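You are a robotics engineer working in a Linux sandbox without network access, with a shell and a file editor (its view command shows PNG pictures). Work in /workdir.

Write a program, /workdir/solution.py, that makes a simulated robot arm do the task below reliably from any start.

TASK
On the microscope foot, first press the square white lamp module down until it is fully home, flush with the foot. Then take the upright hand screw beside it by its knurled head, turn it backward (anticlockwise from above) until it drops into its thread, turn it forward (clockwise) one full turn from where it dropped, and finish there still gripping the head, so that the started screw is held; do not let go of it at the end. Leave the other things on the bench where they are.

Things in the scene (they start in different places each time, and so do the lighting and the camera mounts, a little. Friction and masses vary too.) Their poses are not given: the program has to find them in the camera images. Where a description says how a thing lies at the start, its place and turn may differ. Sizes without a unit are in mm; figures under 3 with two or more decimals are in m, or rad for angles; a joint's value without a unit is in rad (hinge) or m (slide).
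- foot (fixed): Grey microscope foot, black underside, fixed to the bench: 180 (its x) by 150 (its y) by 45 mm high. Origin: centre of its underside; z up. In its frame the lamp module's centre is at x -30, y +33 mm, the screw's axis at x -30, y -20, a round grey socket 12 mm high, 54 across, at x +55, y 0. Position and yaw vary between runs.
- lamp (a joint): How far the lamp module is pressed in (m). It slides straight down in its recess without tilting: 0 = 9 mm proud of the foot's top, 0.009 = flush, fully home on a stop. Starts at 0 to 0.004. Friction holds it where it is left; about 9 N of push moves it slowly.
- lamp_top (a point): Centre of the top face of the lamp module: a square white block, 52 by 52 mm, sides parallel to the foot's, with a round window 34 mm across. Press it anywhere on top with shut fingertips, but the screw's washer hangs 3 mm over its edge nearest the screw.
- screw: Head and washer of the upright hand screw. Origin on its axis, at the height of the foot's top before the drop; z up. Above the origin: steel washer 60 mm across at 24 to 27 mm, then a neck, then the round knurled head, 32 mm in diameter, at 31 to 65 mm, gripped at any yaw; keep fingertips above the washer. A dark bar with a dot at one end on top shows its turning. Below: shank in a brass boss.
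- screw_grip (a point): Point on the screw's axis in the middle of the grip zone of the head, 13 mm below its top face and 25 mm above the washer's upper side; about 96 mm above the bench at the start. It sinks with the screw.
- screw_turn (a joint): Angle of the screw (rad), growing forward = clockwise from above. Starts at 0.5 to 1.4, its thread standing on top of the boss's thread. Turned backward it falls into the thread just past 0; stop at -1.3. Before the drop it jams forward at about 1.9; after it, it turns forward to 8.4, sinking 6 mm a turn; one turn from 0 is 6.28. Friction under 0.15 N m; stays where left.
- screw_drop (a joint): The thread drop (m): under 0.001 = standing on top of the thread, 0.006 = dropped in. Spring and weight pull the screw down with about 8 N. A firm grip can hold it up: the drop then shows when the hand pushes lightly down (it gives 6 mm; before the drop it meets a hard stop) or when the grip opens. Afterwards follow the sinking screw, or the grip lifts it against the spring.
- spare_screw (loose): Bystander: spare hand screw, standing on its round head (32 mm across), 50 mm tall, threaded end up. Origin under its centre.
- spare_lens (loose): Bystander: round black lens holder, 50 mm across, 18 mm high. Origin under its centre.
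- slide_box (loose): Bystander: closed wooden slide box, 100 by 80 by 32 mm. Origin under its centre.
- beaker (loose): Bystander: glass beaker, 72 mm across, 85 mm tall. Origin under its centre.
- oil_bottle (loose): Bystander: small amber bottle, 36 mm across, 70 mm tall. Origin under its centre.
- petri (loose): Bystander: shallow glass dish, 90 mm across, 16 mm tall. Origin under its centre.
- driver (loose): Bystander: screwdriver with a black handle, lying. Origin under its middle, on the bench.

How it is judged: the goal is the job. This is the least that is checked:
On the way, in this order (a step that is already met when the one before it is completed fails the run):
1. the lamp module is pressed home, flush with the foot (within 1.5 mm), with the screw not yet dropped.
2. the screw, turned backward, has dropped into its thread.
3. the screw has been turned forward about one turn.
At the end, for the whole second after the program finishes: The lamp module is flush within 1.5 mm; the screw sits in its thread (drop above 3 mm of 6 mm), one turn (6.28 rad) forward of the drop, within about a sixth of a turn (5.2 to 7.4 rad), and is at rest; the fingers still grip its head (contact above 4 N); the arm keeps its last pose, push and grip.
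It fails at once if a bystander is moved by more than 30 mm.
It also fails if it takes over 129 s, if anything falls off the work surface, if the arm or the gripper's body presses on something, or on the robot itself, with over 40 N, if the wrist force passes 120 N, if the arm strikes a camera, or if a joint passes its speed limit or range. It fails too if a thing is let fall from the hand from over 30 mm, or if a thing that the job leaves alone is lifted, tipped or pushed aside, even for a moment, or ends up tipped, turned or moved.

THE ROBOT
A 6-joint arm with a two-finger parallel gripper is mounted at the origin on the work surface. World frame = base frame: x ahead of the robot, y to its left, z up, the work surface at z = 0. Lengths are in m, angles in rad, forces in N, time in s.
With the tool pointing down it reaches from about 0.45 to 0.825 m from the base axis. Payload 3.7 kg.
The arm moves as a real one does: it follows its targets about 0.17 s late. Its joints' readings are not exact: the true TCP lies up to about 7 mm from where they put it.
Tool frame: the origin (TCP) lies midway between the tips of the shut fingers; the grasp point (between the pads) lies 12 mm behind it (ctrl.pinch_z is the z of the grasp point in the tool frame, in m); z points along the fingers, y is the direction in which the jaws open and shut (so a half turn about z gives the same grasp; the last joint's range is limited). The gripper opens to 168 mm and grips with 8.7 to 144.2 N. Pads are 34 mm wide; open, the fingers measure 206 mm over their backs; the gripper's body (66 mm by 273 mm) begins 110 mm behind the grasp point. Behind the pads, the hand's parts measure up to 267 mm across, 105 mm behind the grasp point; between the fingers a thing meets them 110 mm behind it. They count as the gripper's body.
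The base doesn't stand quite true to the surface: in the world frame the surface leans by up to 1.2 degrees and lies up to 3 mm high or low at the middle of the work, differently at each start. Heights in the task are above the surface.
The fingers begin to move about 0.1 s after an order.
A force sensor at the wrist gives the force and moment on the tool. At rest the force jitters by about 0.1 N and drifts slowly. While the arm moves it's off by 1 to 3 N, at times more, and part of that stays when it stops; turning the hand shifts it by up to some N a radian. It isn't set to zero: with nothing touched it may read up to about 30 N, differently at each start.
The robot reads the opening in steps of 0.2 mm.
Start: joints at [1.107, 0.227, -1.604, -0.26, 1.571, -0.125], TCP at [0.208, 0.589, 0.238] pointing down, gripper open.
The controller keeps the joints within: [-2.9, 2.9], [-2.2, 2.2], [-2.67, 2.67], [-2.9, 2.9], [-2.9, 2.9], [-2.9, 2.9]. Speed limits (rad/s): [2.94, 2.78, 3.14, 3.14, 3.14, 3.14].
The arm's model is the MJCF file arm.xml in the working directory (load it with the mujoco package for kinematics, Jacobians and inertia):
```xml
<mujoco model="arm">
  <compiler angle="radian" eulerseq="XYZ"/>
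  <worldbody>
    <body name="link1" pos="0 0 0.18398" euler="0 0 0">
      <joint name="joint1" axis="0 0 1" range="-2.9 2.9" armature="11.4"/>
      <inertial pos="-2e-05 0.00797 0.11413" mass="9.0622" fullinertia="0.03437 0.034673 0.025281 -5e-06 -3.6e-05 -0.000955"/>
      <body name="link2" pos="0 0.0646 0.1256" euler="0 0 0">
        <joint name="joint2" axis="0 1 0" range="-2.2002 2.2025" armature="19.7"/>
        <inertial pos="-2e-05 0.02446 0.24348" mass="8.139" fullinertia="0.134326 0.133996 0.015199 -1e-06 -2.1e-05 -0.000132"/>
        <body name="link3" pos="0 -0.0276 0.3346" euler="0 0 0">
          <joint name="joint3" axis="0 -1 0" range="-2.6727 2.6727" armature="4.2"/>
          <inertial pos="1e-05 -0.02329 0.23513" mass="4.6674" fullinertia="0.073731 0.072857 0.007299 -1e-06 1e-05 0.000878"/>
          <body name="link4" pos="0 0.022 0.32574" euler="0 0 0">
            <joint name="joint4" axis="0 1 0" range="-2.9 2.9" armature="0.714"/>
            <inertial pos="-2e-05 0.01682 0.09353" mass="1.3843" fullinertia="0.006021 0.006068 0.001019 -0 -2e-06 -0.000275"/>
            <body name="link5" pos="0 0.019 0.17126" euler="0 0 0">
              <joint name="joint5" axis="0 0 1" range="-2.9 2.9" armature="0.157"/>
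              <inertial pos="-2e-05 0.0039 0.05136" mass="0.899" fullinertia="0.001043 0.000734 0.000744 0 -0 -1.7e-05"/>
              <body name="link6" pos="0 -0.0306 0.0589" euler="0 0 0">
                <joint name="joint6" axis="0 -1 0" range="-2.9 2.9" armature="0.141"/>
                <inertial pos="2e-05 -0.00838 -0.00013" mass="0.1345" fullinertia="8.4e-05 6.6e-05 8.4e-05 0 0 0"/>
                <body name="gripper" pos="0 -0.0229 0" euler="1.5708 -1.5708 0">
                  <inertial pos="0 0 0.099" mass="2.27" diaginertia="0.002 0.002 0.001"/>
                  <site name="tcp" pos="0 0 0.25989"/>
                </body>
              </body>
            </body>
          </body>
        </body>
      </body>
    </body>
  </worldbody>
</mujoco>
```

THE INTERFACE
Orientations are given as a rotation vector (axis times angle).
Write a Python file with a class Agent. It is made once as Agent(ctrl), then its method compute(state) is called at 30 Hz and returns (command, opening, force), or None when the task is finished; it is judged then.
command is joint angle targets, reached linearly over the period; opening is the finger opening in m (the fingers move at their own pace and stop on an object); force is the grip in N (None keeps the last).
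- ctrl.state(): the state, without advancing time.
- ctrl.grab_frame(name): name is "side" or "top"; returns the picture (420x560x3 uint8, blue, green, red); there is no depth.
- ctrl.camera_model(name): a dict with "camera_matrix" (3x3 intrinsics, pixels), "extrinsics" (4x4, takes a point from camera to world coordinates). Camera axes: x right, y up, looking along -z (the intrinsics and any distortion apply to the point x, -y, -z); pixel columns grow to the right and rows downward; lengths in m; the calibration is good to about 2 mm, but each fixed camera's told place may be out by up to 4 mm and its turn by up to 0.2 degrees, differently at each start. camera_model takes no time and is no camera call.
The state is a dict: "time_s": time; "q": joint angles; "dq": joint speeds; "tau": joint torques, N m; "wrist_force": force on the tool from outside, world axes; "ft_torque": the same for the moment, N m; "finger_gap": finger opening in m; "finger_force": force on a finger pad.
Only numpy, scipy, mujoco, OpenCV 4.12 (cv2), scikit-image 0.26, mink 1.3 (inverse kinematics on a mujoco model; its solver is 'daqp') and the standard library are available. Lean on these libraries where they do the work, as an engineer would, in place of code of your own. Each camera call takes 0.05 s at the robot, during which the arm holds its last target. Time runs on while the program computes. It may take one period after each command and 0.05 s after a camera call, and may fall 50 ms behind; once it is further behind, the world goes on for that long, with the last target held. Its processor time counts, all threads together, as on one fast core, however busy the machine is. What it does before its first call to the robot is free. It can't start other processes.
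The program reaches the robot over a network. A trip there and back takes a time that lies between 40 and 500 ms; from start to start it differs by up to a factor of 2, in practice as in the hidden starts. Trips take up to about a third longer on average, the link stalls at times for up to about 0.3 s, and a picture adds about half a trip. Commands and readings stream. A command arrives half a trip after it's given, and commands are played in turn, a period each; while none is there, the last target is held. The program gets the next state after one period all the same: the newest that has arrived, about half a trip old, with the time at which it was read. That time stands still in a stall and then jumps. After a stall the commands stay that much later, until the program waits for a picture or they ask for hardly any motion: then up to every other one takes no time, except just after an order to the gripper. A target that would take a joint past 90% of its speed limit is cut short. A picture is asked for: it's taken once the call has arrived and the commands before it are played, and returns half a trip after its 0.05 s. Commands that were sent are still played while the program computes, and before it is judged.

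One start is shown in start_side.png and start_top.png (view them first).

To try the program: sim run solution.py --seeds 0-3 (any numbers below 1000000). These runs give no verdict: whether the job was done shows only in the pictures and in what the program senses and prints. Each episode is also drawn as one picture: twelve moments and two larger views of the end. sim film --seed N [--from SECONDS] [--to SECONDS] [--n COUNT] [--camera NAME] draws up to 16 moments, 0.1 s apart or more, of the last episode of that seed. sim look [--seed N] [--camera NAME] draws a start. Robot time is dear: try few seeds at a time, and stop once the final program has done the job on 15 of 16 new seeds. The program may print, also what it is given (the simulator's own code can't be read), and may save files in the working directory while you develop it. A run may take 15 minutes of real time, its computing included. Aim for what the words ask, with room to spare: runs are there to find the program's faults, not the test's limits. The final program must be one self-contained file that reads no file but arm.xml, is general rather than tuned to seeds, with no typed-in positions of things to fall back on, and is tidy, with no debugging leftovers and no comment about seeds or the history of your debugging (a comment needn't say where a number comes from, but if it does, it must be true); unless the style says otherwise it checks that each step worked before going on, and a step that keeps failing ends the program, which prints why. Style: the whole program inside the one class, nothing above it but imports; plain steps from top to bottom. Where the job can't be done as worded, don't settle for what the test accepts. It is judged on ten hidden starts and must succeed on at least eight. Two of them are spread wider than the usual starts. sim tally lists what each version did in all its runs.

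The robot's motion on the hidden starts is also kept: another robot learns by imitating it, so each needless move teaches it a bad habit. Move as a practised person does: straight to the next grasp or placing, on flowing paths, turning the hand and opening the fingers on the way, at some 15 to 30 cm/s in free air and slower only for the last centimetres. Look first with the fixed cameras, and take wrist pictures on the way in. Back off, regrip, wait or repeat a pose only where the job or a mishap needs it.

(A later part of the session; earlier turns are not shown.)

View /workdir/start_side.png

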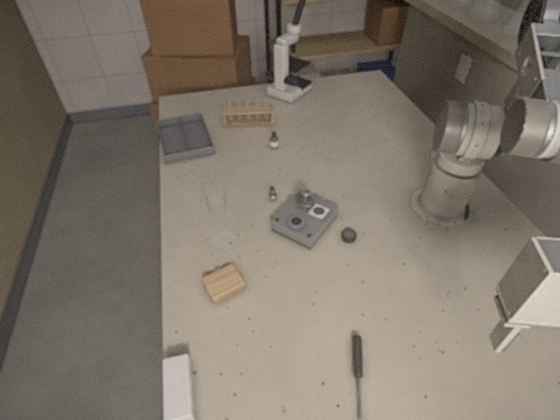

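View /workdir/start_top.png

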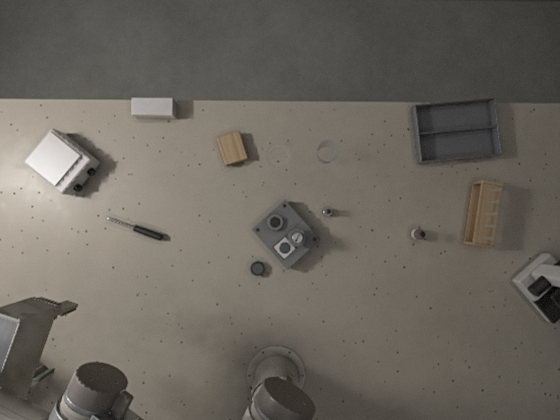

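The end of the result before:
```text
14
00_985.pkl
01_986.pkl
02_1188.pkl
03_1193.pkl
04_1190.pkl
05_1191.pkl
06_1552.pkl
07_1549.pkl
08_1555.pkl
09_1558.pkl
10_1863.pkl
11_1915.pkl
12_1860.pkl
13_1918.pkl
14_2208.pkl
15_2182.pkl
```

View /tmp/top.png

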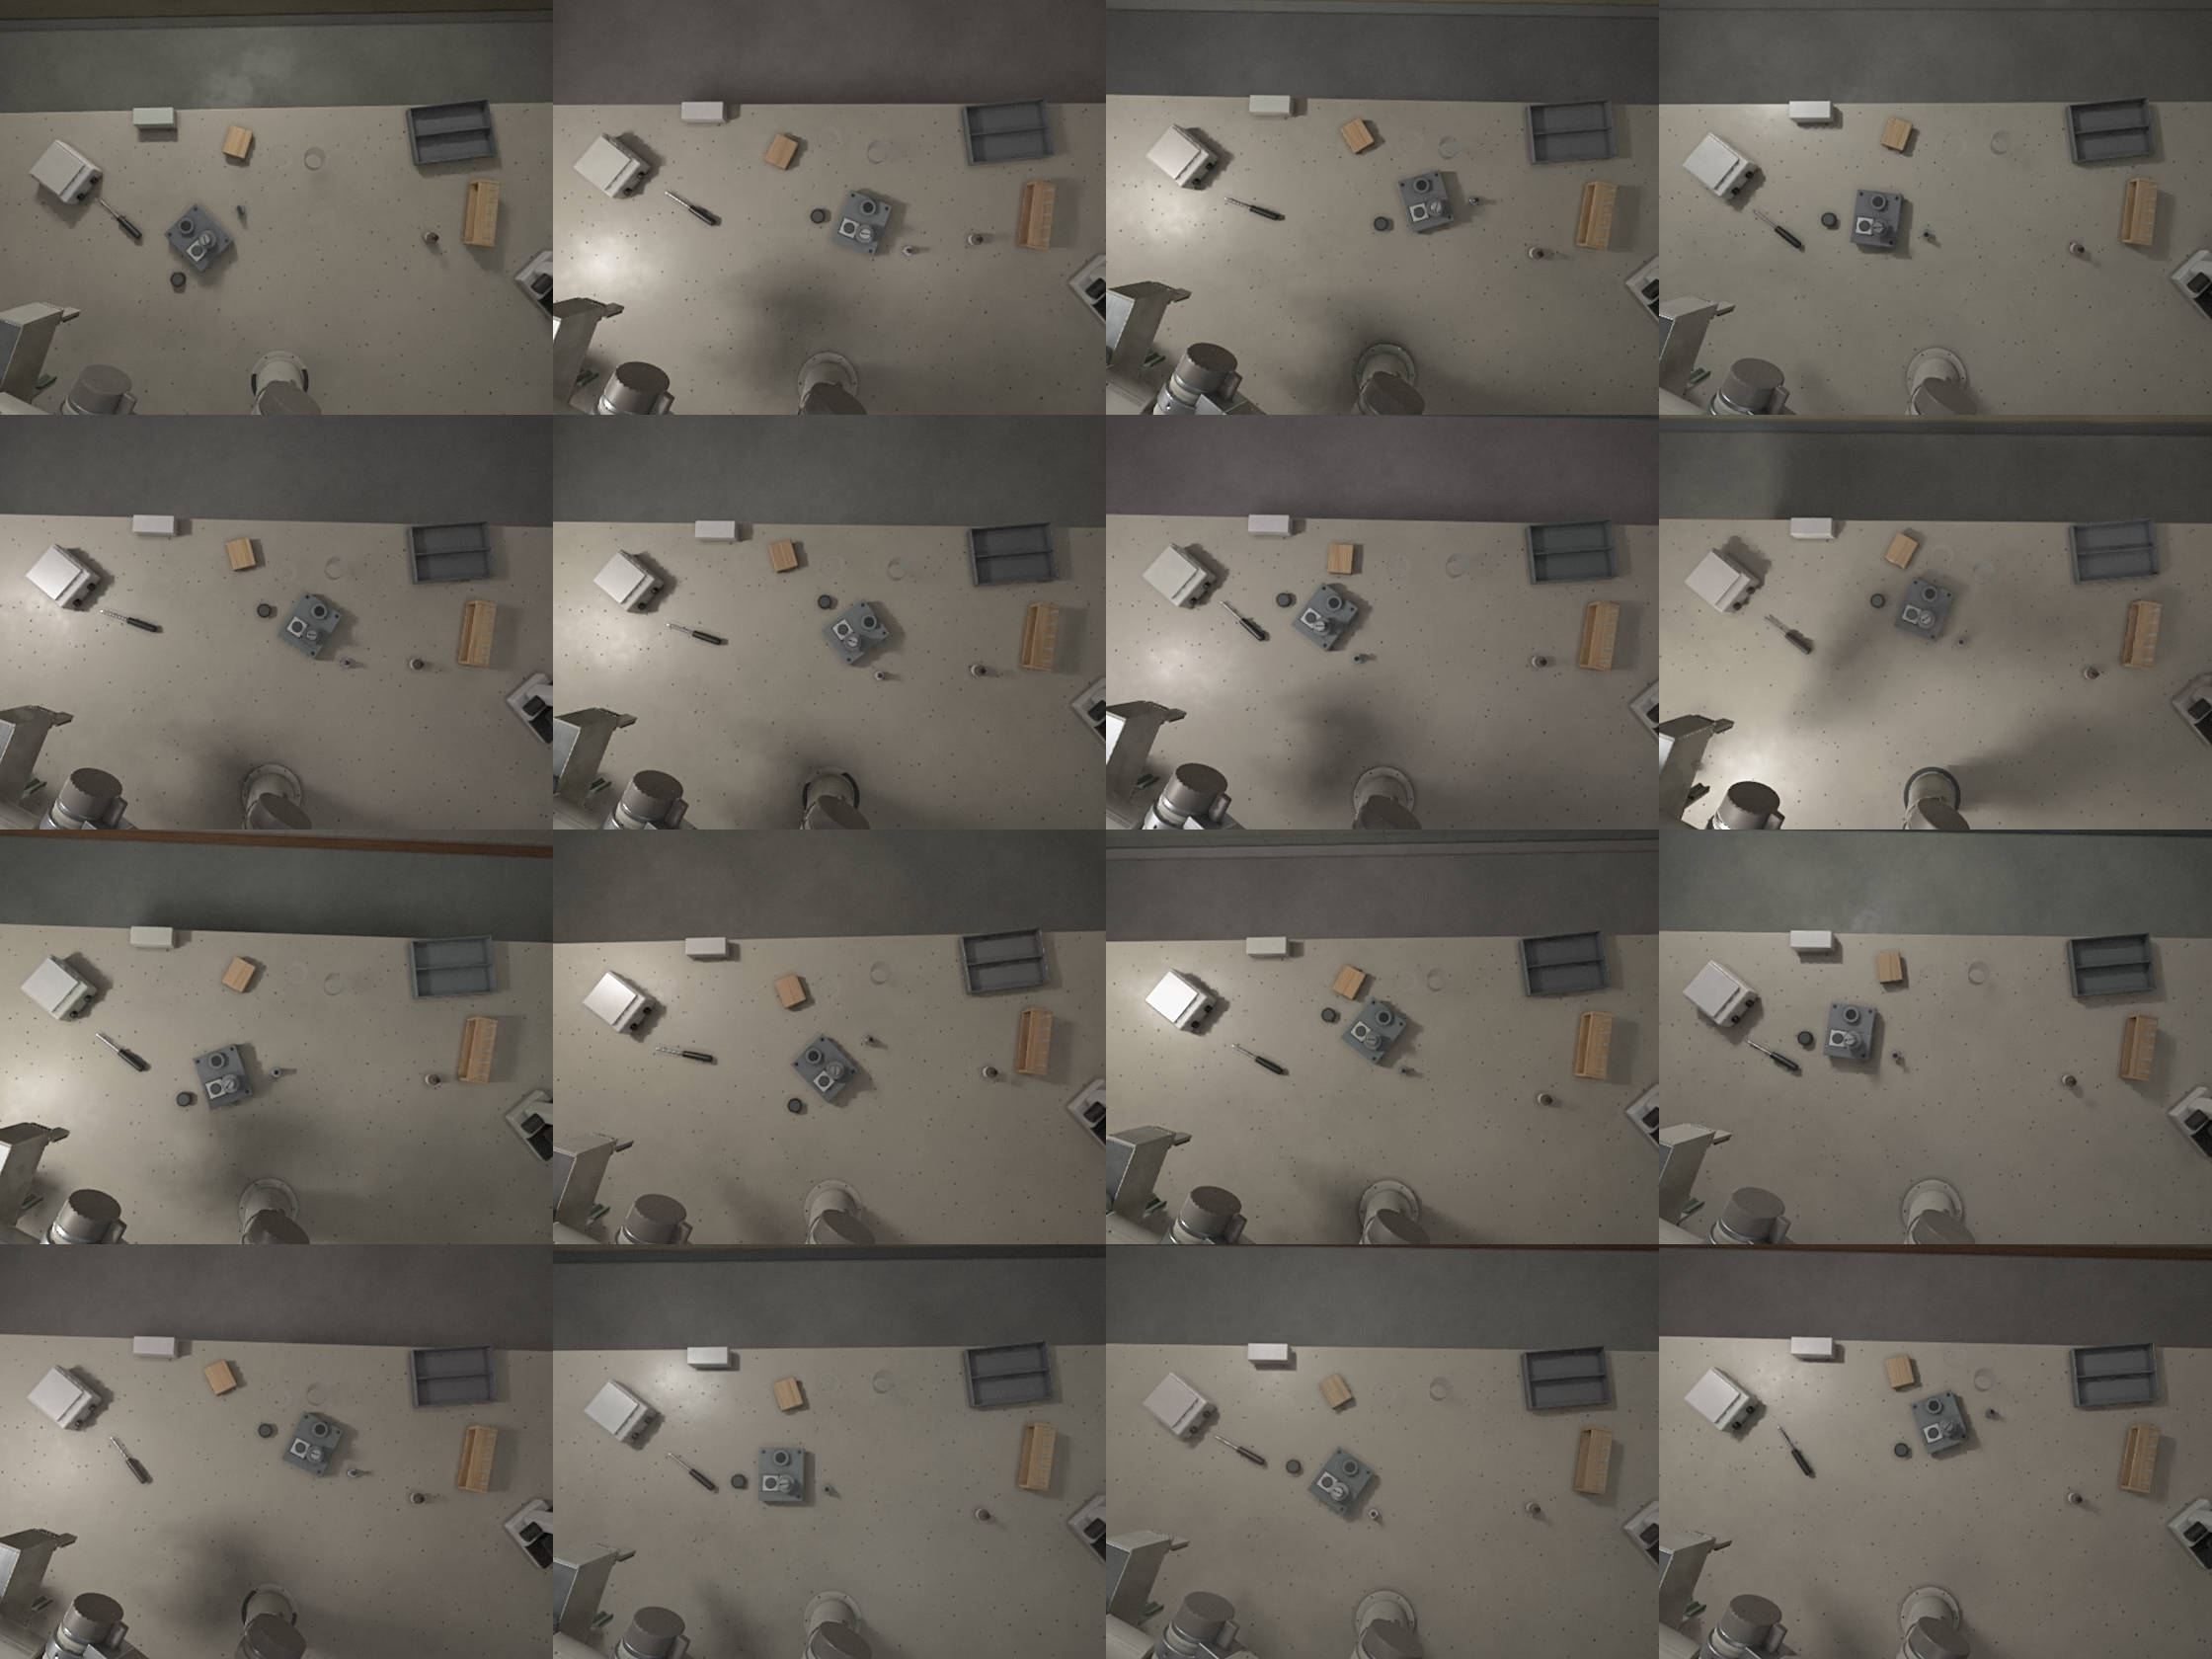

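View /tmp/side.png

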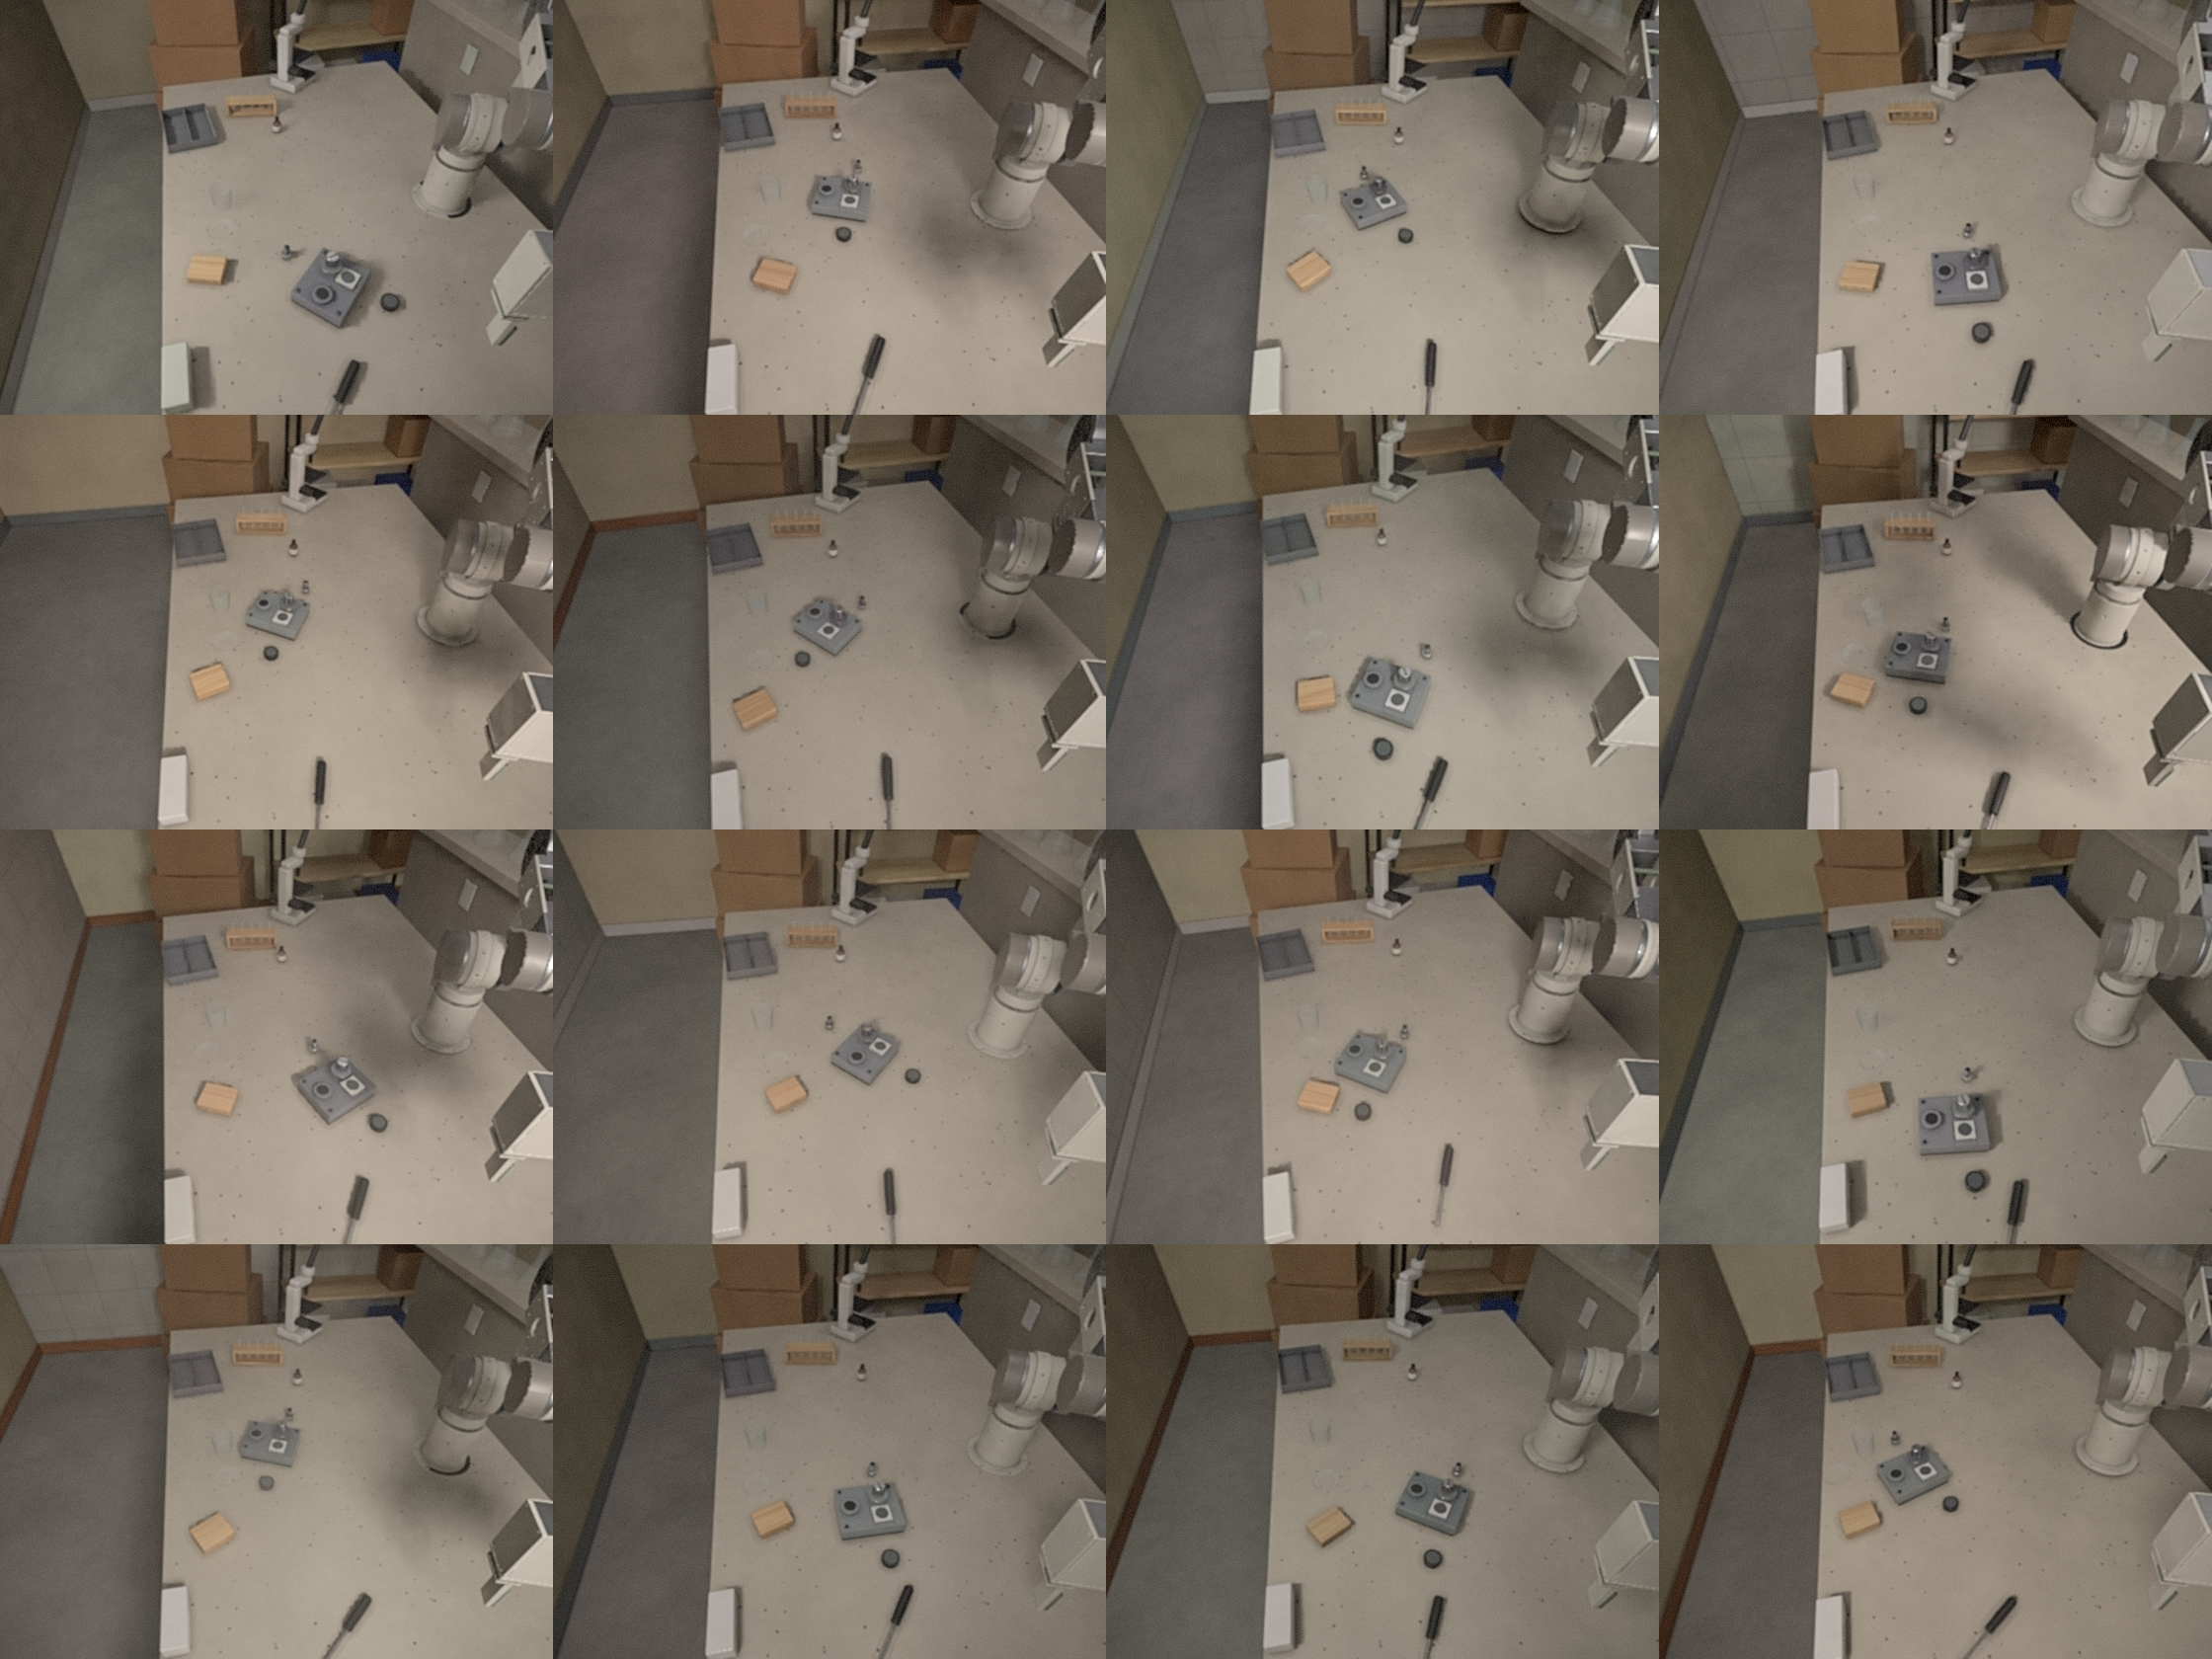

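```bash
cd /workdir; cat > dev/v0.py <<'E'
import pickle,glob,cv2,numpy as np,time
D=[pickle.load(open(f,'rb')) for f in sorted(glob.glob('/workdir/data/*.pkl'))]
def proj(m,P):
    E=np.array(m['extrinsics']);K=np.array(m['camera_matrix'])
    c=(P-E[:3,3])@E[:3,:3]*[1,-1,-1]
    return (c@K.T)[...,:2]/c[...,2:]
def samp(img,m,P,it=cv2.INTER_LINEAR):
    uv=proj(m,P).astype(np.float32)
    return cv2.remap(img,uv[...,0],uv[...,1],it,borderMode=cv2.BORDER_REPLICATE)
def tmpl(x,y):
    t=np.full(x.shape,1.0,np.float32)
    t[(abs(x)<.09)&(abs(y)<.075)]=.62
    t[(abs(x+.03)<.026)&(abs(y-.033)<.026)]=1.25
    t[np.hypot(x+.03,y-.033)<.017]=.5
    t[np.hypot(x-.055,y)<.018]=.3
    return t
def coarse(d):
    s=.004
    X,Y=np.meshgrid(np.arange(.25,1.0,s),np.arange(-.5,.5,s),indexing='ij')
    g=cv2.cvtColor(d['top'],cv2.COLOR_BGR2GRAY).astype(np.float32)
    r=samp(g,d['top_m'],np.dstack([X,Y,0*X+.05]))
    u,v=np.meshgrid(*[np.arange(-26,27)*s]*2,indexing='ij')
    best=[]
    for a in np.radians(np.arange(0,360,6)):
        t=cv2.GaussianBlur(tmpl(u*np.cos(a)+v*np.sin(a),-u*np.sin(a)+v*np.cos(a)),(0,0),.8)
        _,mx,_,(j,i)=cv2.minMaxLoc(cv2.matchTemplate(r,t,cv2.TM_CCOEFF_NORMED))
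        best.append((mx,X[i+26,0],Y[0,j+26],a))
    return max(best),best
if __name__=='__main__':
  T=[];S=[];H=[]
  for d in D:
    t=time.time();(sc,x,y,a),b=coarse(d);print(np.round([sc,x,y,np.degrees(a),time.time()-t,max(c[0] for c in b if np.cos(c[3]-a)<.8)],3))
    u,v=np.meshgrid(np.arange(-.11,.11,.0005),np.arange(.1,-.1,-.0005))
    P=np.dstack([x+u*np.cos(a)-v*np.sin(a),y+u*np.sin(a)+v*np.cos(a),0*u+.048])
    T.append(samp(d['top'],d['top_m'],P,cv2.INTER_CUBIC));S.append(samp(d['side'],d['side_m'],P,cv2.INTER_CUBIC))
  for n,L in(('top',T),('side',S)):cv2.imwrite(f'/tmp/{n}.png',cv2.convertScaleAbs(np.vstack([np.hstack(L[i:i+4]) for i in range(0,16,4)]),alpha=1.3))
E
python dev/v0.py
```

View /tmp/top.png

View /tmp/side.png

```text
[ 0.596  0.486  0.272 42.     0.083  0.487]
[ 5.26e-01  5.30e-01 -1.56e-01  3.42e+02  7.20e-02  5.09e-01]
[ 5.55e-01  5.46e-01 -2.56e-01  7.80e+01  7.10e-02  5.44e-01]
[5.59e-01 5.10e-01 1.52e-01 1.74e+02 6.90e-02 5.56e-01]
[ 5.65e-01  5.78e-01 -1.20e-01  3.30e+02  7.00e-02  5.34e-01]
[ 5.81e-01  5.42e-01 -1.24e-01  3.06e+02  7.00e-02  5.55e-01]
[5.89e-01 6.02e-01 1.64e-01 3.24e+02 7.10e-02 5.61e-01]
[6.56e-01 6.30e-01 2.80e-02 3.42e+02 7.10e-02 5.36e-01]
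[ 0.539  0.45   0.132 18.     0.071  0.522]
[6.45e-01 4.86e-01 1.20e-02 3.60e+01 6.90e-02 5.60e-01]
[5.97e-01 5.90e-01 8.00e-03 3.24e+02 7.10e-02 5.73e-01]
[5.30e-01 5.14e-01 2.08e-01 1.26e+02 7.00e-02 5.25e-01]
[ 5.89e-01  5.86e-01 -1.36e-01  3.36e+02  7.10e-02  4.86e-01]
[0.534 0.486 0.132 0.    0.07  0.532]
[6.44e-01 4.46e-01 1.28e-01 3.24e+02 7.10e-02 5.12e-01]
[ 5.97e-01  6.06e-01 -4.00e-02  3.00e+02  7.00e-02  5.38e-01]
```

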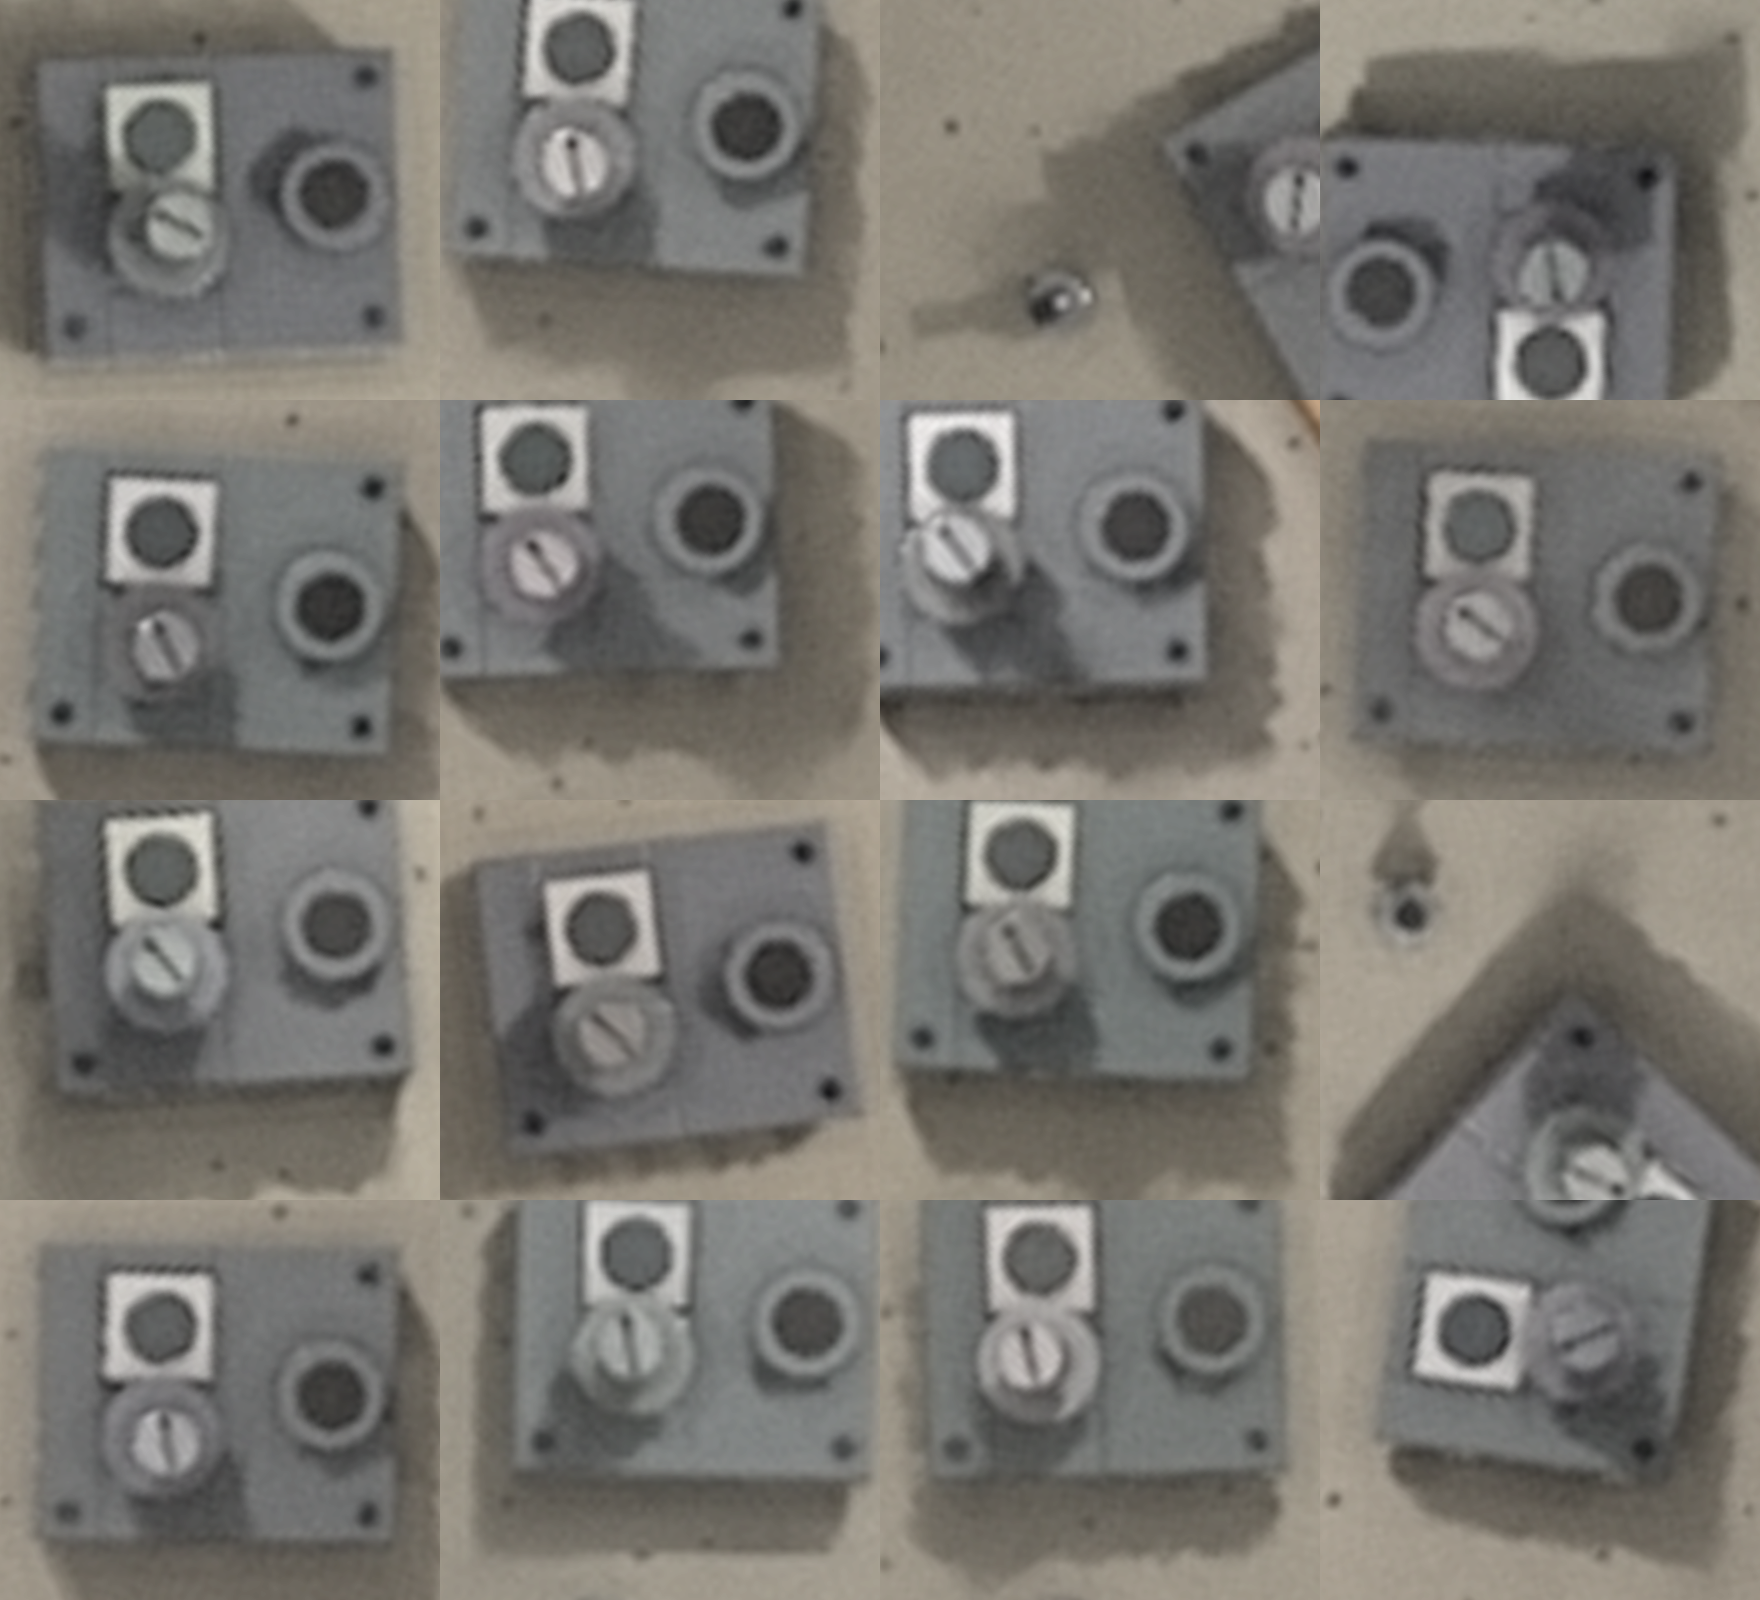

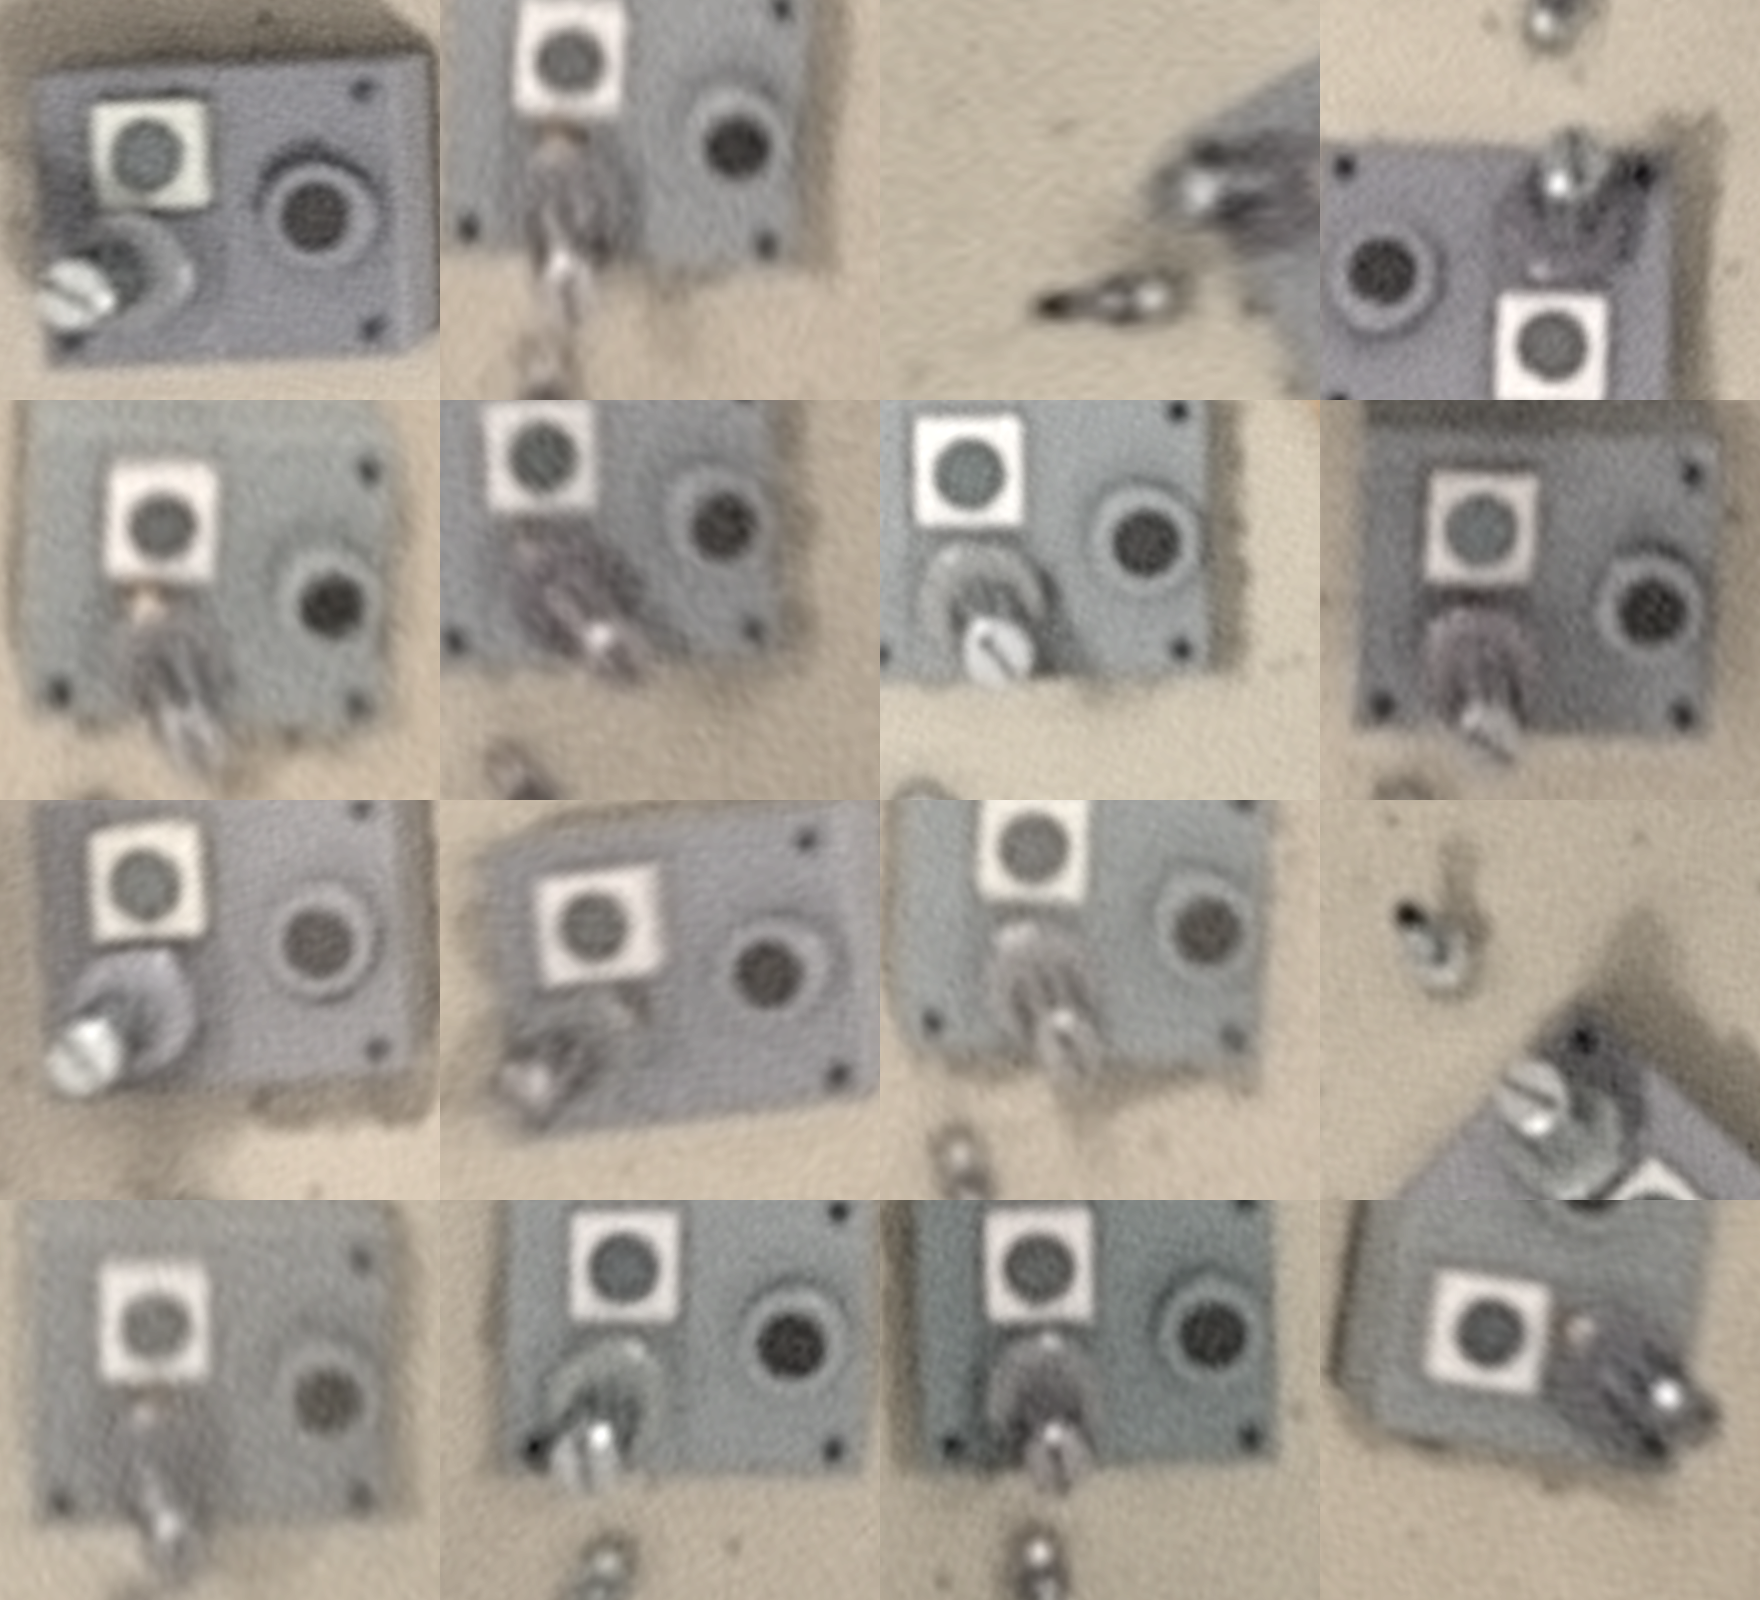

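```bash
cd /workdir; cat > dev/v1.py <<'E'
import sys;sys.path.insert(0,'/workdir/dev')
from v0 import *
from scipy.optimize import least_squares
from scipy.spatial.transform import Rotation as Rot
MARKS=np.array([[-.03,.033,.052,.017],[.055,0,.057,.017],[.076,.061,.046,.005],[.076,-.061,.046,.005],[-.076,-.061,.046,.005]])
def drawing(x,y):
    t=np.zeros(x.shape,np.float32)
    t[(abs(x)>.09)|(abs(y)>.075)]=.15
    t[(abs(x+.03)<.026)&(abs(y-.033)<.026)]=.6
    t[np.hypot(x+.03,y+.02)<.016]=.3
    for (mx,my,_,r),s in zip(MARKS,(-.15,-.7,-.9,-.9,-.9)): t[np.hypot(x-mx,y-my)<r]=s
    return t
def band(i): return cv2.GaussianBlur(i,(0,0),.7)-cv2.GaussianBlur(i,(0,0),2.5)
def grid(h,s):
    n=round(h/s);return np.meshgrid(*[np.arange(-n,n+1)*s]*2,indexing='ij')
def place(p,P): return Rot.from_euler('z',p[3]).apply(P.reshape(-1,3)).reshape(P.shape)+p[:3]
def lg(i): return np.log(cv2.cvtColor(i,cv2.COLOR_BGR2GRAY).astype(np.float32)+5)
def coarse(d):
    s=.004
    X,Y=grid(.5,s);X=X+.55
    r=band(samp(lg(d['top']),d['top_m'],np.dstack([X,Y,0*X+.05])))
    u,v=grid(.1,s)
    best=[]
    for a in np.radians(np.arange(0,360,5)):
        t=band(drawing(u*np.cos(a)+v*np.sin(a),-u*np.sin(a)+v*np.cos(a)))
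        _,mx,_,(j,i)=cv2.minMaxLoc(cv2.matchTemplate(r,t,cv2.TM_CCOEFF_NORMED))
        best.append((mx,X[i+25,0],Y[0,j+25],a))
    return max(best),best
def marks(d,n,p):
    g=lg(d[n]);out=[];s=.0005
    for mx,my,mz,r in MARKS:
        u,v=grid(r+.005,s);t=cv2.GaussianBlur((np.hypot(u,v)>r).astype(np.float32),(0,0),4)
        u,v=grid(r+.005+.012,s)
        P=place(p,np.dstack([u+mx,v+my,0*u+mz]))
        _,sc,_,(j,i)=cv2.minMaxLoc(cv2.matchTemplate(samp(g,d[n+'_m'],P,cv2.INTER_CUBIC),t,cv2.TM_CCOEFF_NORMED))
        k=len(t)//2
        out.append((*proj(d[n+'_m'],P[i+k,j+k]),sc))
    return np.array(out)
def bar(d,p):
    s=.0005;u,v=grid(.018,s)
    pa=samp(lg(d['top']),d['top_m'],place(p,np.dstack([u-.03,v-.02,0*u+.11])),cv2.INTER_CUBIC)
    u,v=grid(.013,s);mask=(np.hypot(u,v)<.0125).astype(np.float32);B=[]
    for a in np.arange(-.6,2.5,.02):
        t=np.exp(-.5*((u*np.sin(a)+v*np.cos(a))/.0022)**2).astype(np.float32)
        _,sc,_,l=cv2.minMaxLoc(cv2.matchTemplate(pa,-t,cv2.TM_CCOEFF_NORMED,mask=mask));B.append((sc,a,l))
    return max(B),pa
if __name__=='__main__':
  np.set_printoptions(suppress=True,linewidth=200)
  T=[];R=[]
  for d in D:
    t=time.time();(sc,x,y,a),b=coarse(d);p=np.array([x,y,0,a])
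    M={n:marks(d,n,p) for n in('top','side')}
    def res(p,ns):return np.concatenate([(proj(d[n+'_m'],place(p,MARKS[:,:3]))-M[n][:,:2]).ravel() for n in ns]+[[p[2]/.002]])
    f=least_squares(res,p,args=(('top','side'),),loss='soft_l1',x_scale=[1,1,1,10])
    ft=least_squares(res,p,args=(('top',),),loss='soft_l1',f_scale=.3)
    fs=least_squares(res,p,args=(('side',),),loss='soft_l1',f_scale=.3)
    (bs,ba,l),pa=bar(d,ft.x)
    print(np.round([sc,max(c[0] for c in b if np.cos(c[3]-a)<.8),time.time()-t],2),f.x.round(4),((ft.x-f.x)*1e3).round(1),((fs.x-f.x)*1e3).round(1),abs(ft.fun).max().round(2),abs(fs.fun).max().round(2),M['top'][:,2].min().round(2),M['side'][:,2].min().round(2),round(bs,2),round(ba,2),l)
    R.append(ft.fun[:10])
    im=cv2.resize(cv2.normalize(pa,None,0,255,cv2.NORM_MINMAX).astype(np.uint8),None,fx=4,fy=4);im=cv2.cvtColor(im,cv2.COLOR_GRAY2BGR)
    c=(np.array(l)+26)*4+2;e=np.array([np.sin(ba),-np.cos(ba)])*120
    cv2.line(im,tuple((c-e).astype(int)),tuple((c+e).astype(int)),(0,0,255));T.append(im)
  cv2.imwrite('/tmp/top.png',np.vstack([np.hstack(T[i:i+4]) for i in range(0,16,4)]))
E
python dev/v1.py
```

View /tmp/top.png

```text
[0.59 0.39 2.32] [0.4888 0.2676 0.0041 0.7741] [-2.6  3.8 -4.2 -4.6] [ 0.7 -4.2 -4.2  2. ] 0.46 0.66 0.81 0.84 0.97 0.5 (9, 9)
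[0.64 0.51 2.3 ] [ 0.5281 -0.1128  0.0005  5.905 ] [ 2.4 -0.2 -0.6 -1.9] [-3.  -0.9 -0.6  1.5] 0.37 0.51 0.93 0.94 0.9 1.32 (3, 11)
[0.64 0.52 2.27] [ 0.5857 -0.1244 -0.0008  0.311 ] [ 0.4 -0.5  0.8  0.2] [-0.8  1.2  0.8 -0.3] 0.64 1.13 0.83 0.76 0.93 0.62 (8, 12)
[0.58 0.46 2.06] [0.5387 0.1942 0.0013 6.1502] [-0.4  1.5 -1.4 -6.7] [-0.2 -2.7 -1.4  8.1] 0.64 0.83 0.9 0.88 0.93 1.36 (10, 11)
[0.7  0.52 2.06] [ 0.5778 -0.1193 -0.0044  5.7148] [-1.2 -0.5  4.3 -1.8] [ 1.7  6.4  4.3 -1.7] 0.49 0.65 0.94 0.93 0.92 1.1 (9, 10)
[0.64 0.5  2.06] [ 0.5563 -0.0764 -0.0007  5.3746] [-1.6  0.1  0.7 -3.5] [1.8 0.6 0.7 5.3] 0.5 0.6 0.93 0.94 0.88 1.02 (7, 12)
[0.53 0.41 2.05] [0.5922 0.2124 0.0008 5.6723] [-0.6  1.  -0.8  1. ] [ 0.5 -1.3 -0.9 -1.3] 0.31 0.4 0.89 0.98 0.95 0.96 (6, 10)
[0.72 0.52 2.03] [ 0.6295  0.0308 -0.0009  5.9301] [-0.6 -0.2  0.8 -3. ] [0.6 1.1 0.8 2.4] 0.33 0.32 0.87 0.95 0.93 0.58 (11, 11)
[0.58 0.52 2.03] [0.4412 0.1628 0.0023 0.3774] [ 1.2  1.1 -2.3  1.6] [-2.2 -3.6 -2.3  4. ] 0.55 1.42 0.9 0.38 0.9 0.92 (9, 12)
[0.62 0.51 2.09] [ 0.4842  0.0201 -0.0013  0.7512] [ 1.1 -1.1  1.2 -8.3] [-0.3  2.2  1.3  9.1] 0.65 0.53 0.92 0.63 0.95 0.88 (11, 12)
[0.58 0.45 2.04] [ 0.6077  0.0455 -0.0012  5.6094] [-4.8  0.   1.1  4. ] [ 3.5  0.7  1.1 -3.3] 0.54 0.5 0.93 0.92 0.94 1.04 (12, 9)
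[0.5  0.42 2.05] [ 0.5986  0.2856 -0.0002  6.1512] [0.2 0.1 0.1 0.4] [-0.2  0.2  0.1 -3.7] 0.51 0.76 0.92 0.93 0.9 1.24 (4, 10)
[0.73 0.56 2.04] [ 0.586  -0.1319 -0.0024  5.8603] [ 0.9 -0.8  2.4 -7.2] [-0.3  4.5  2.4  8.7] 0.61 0.57 0.94 0.91 0.93 1.42 (11, 12)
[0.53 0.44 2.08] [ 0.5009  0.1689  0.0024 -0.0152] [ 2.7  1.1 -2.4 -2. ] [-2.8 -2.6 -2.4  0.3] 0.6 0.58 0.86 0.88 0.93 1.38 (5, 12)
[0.6  0.5  2.07] [ 0.468   0.1582 -0.0001  5.6831] [ 1.3 -0.2  0.   0.2] [-1.2 -0.  -0.1 -3.3] 0.44 0.82 0.91 0.92 0.95 1.38 (11, 11)
[0.56 0.49 2.13] [ 0.6609 -0.0153  0.0014  0.3682] [-1.7  1.3 -1.5  4.6] [ 1.6 -3.5 -1.5 -1.6] 0.36 0.38 0.92 0.88 0.95 1.0 (17, 6)
```

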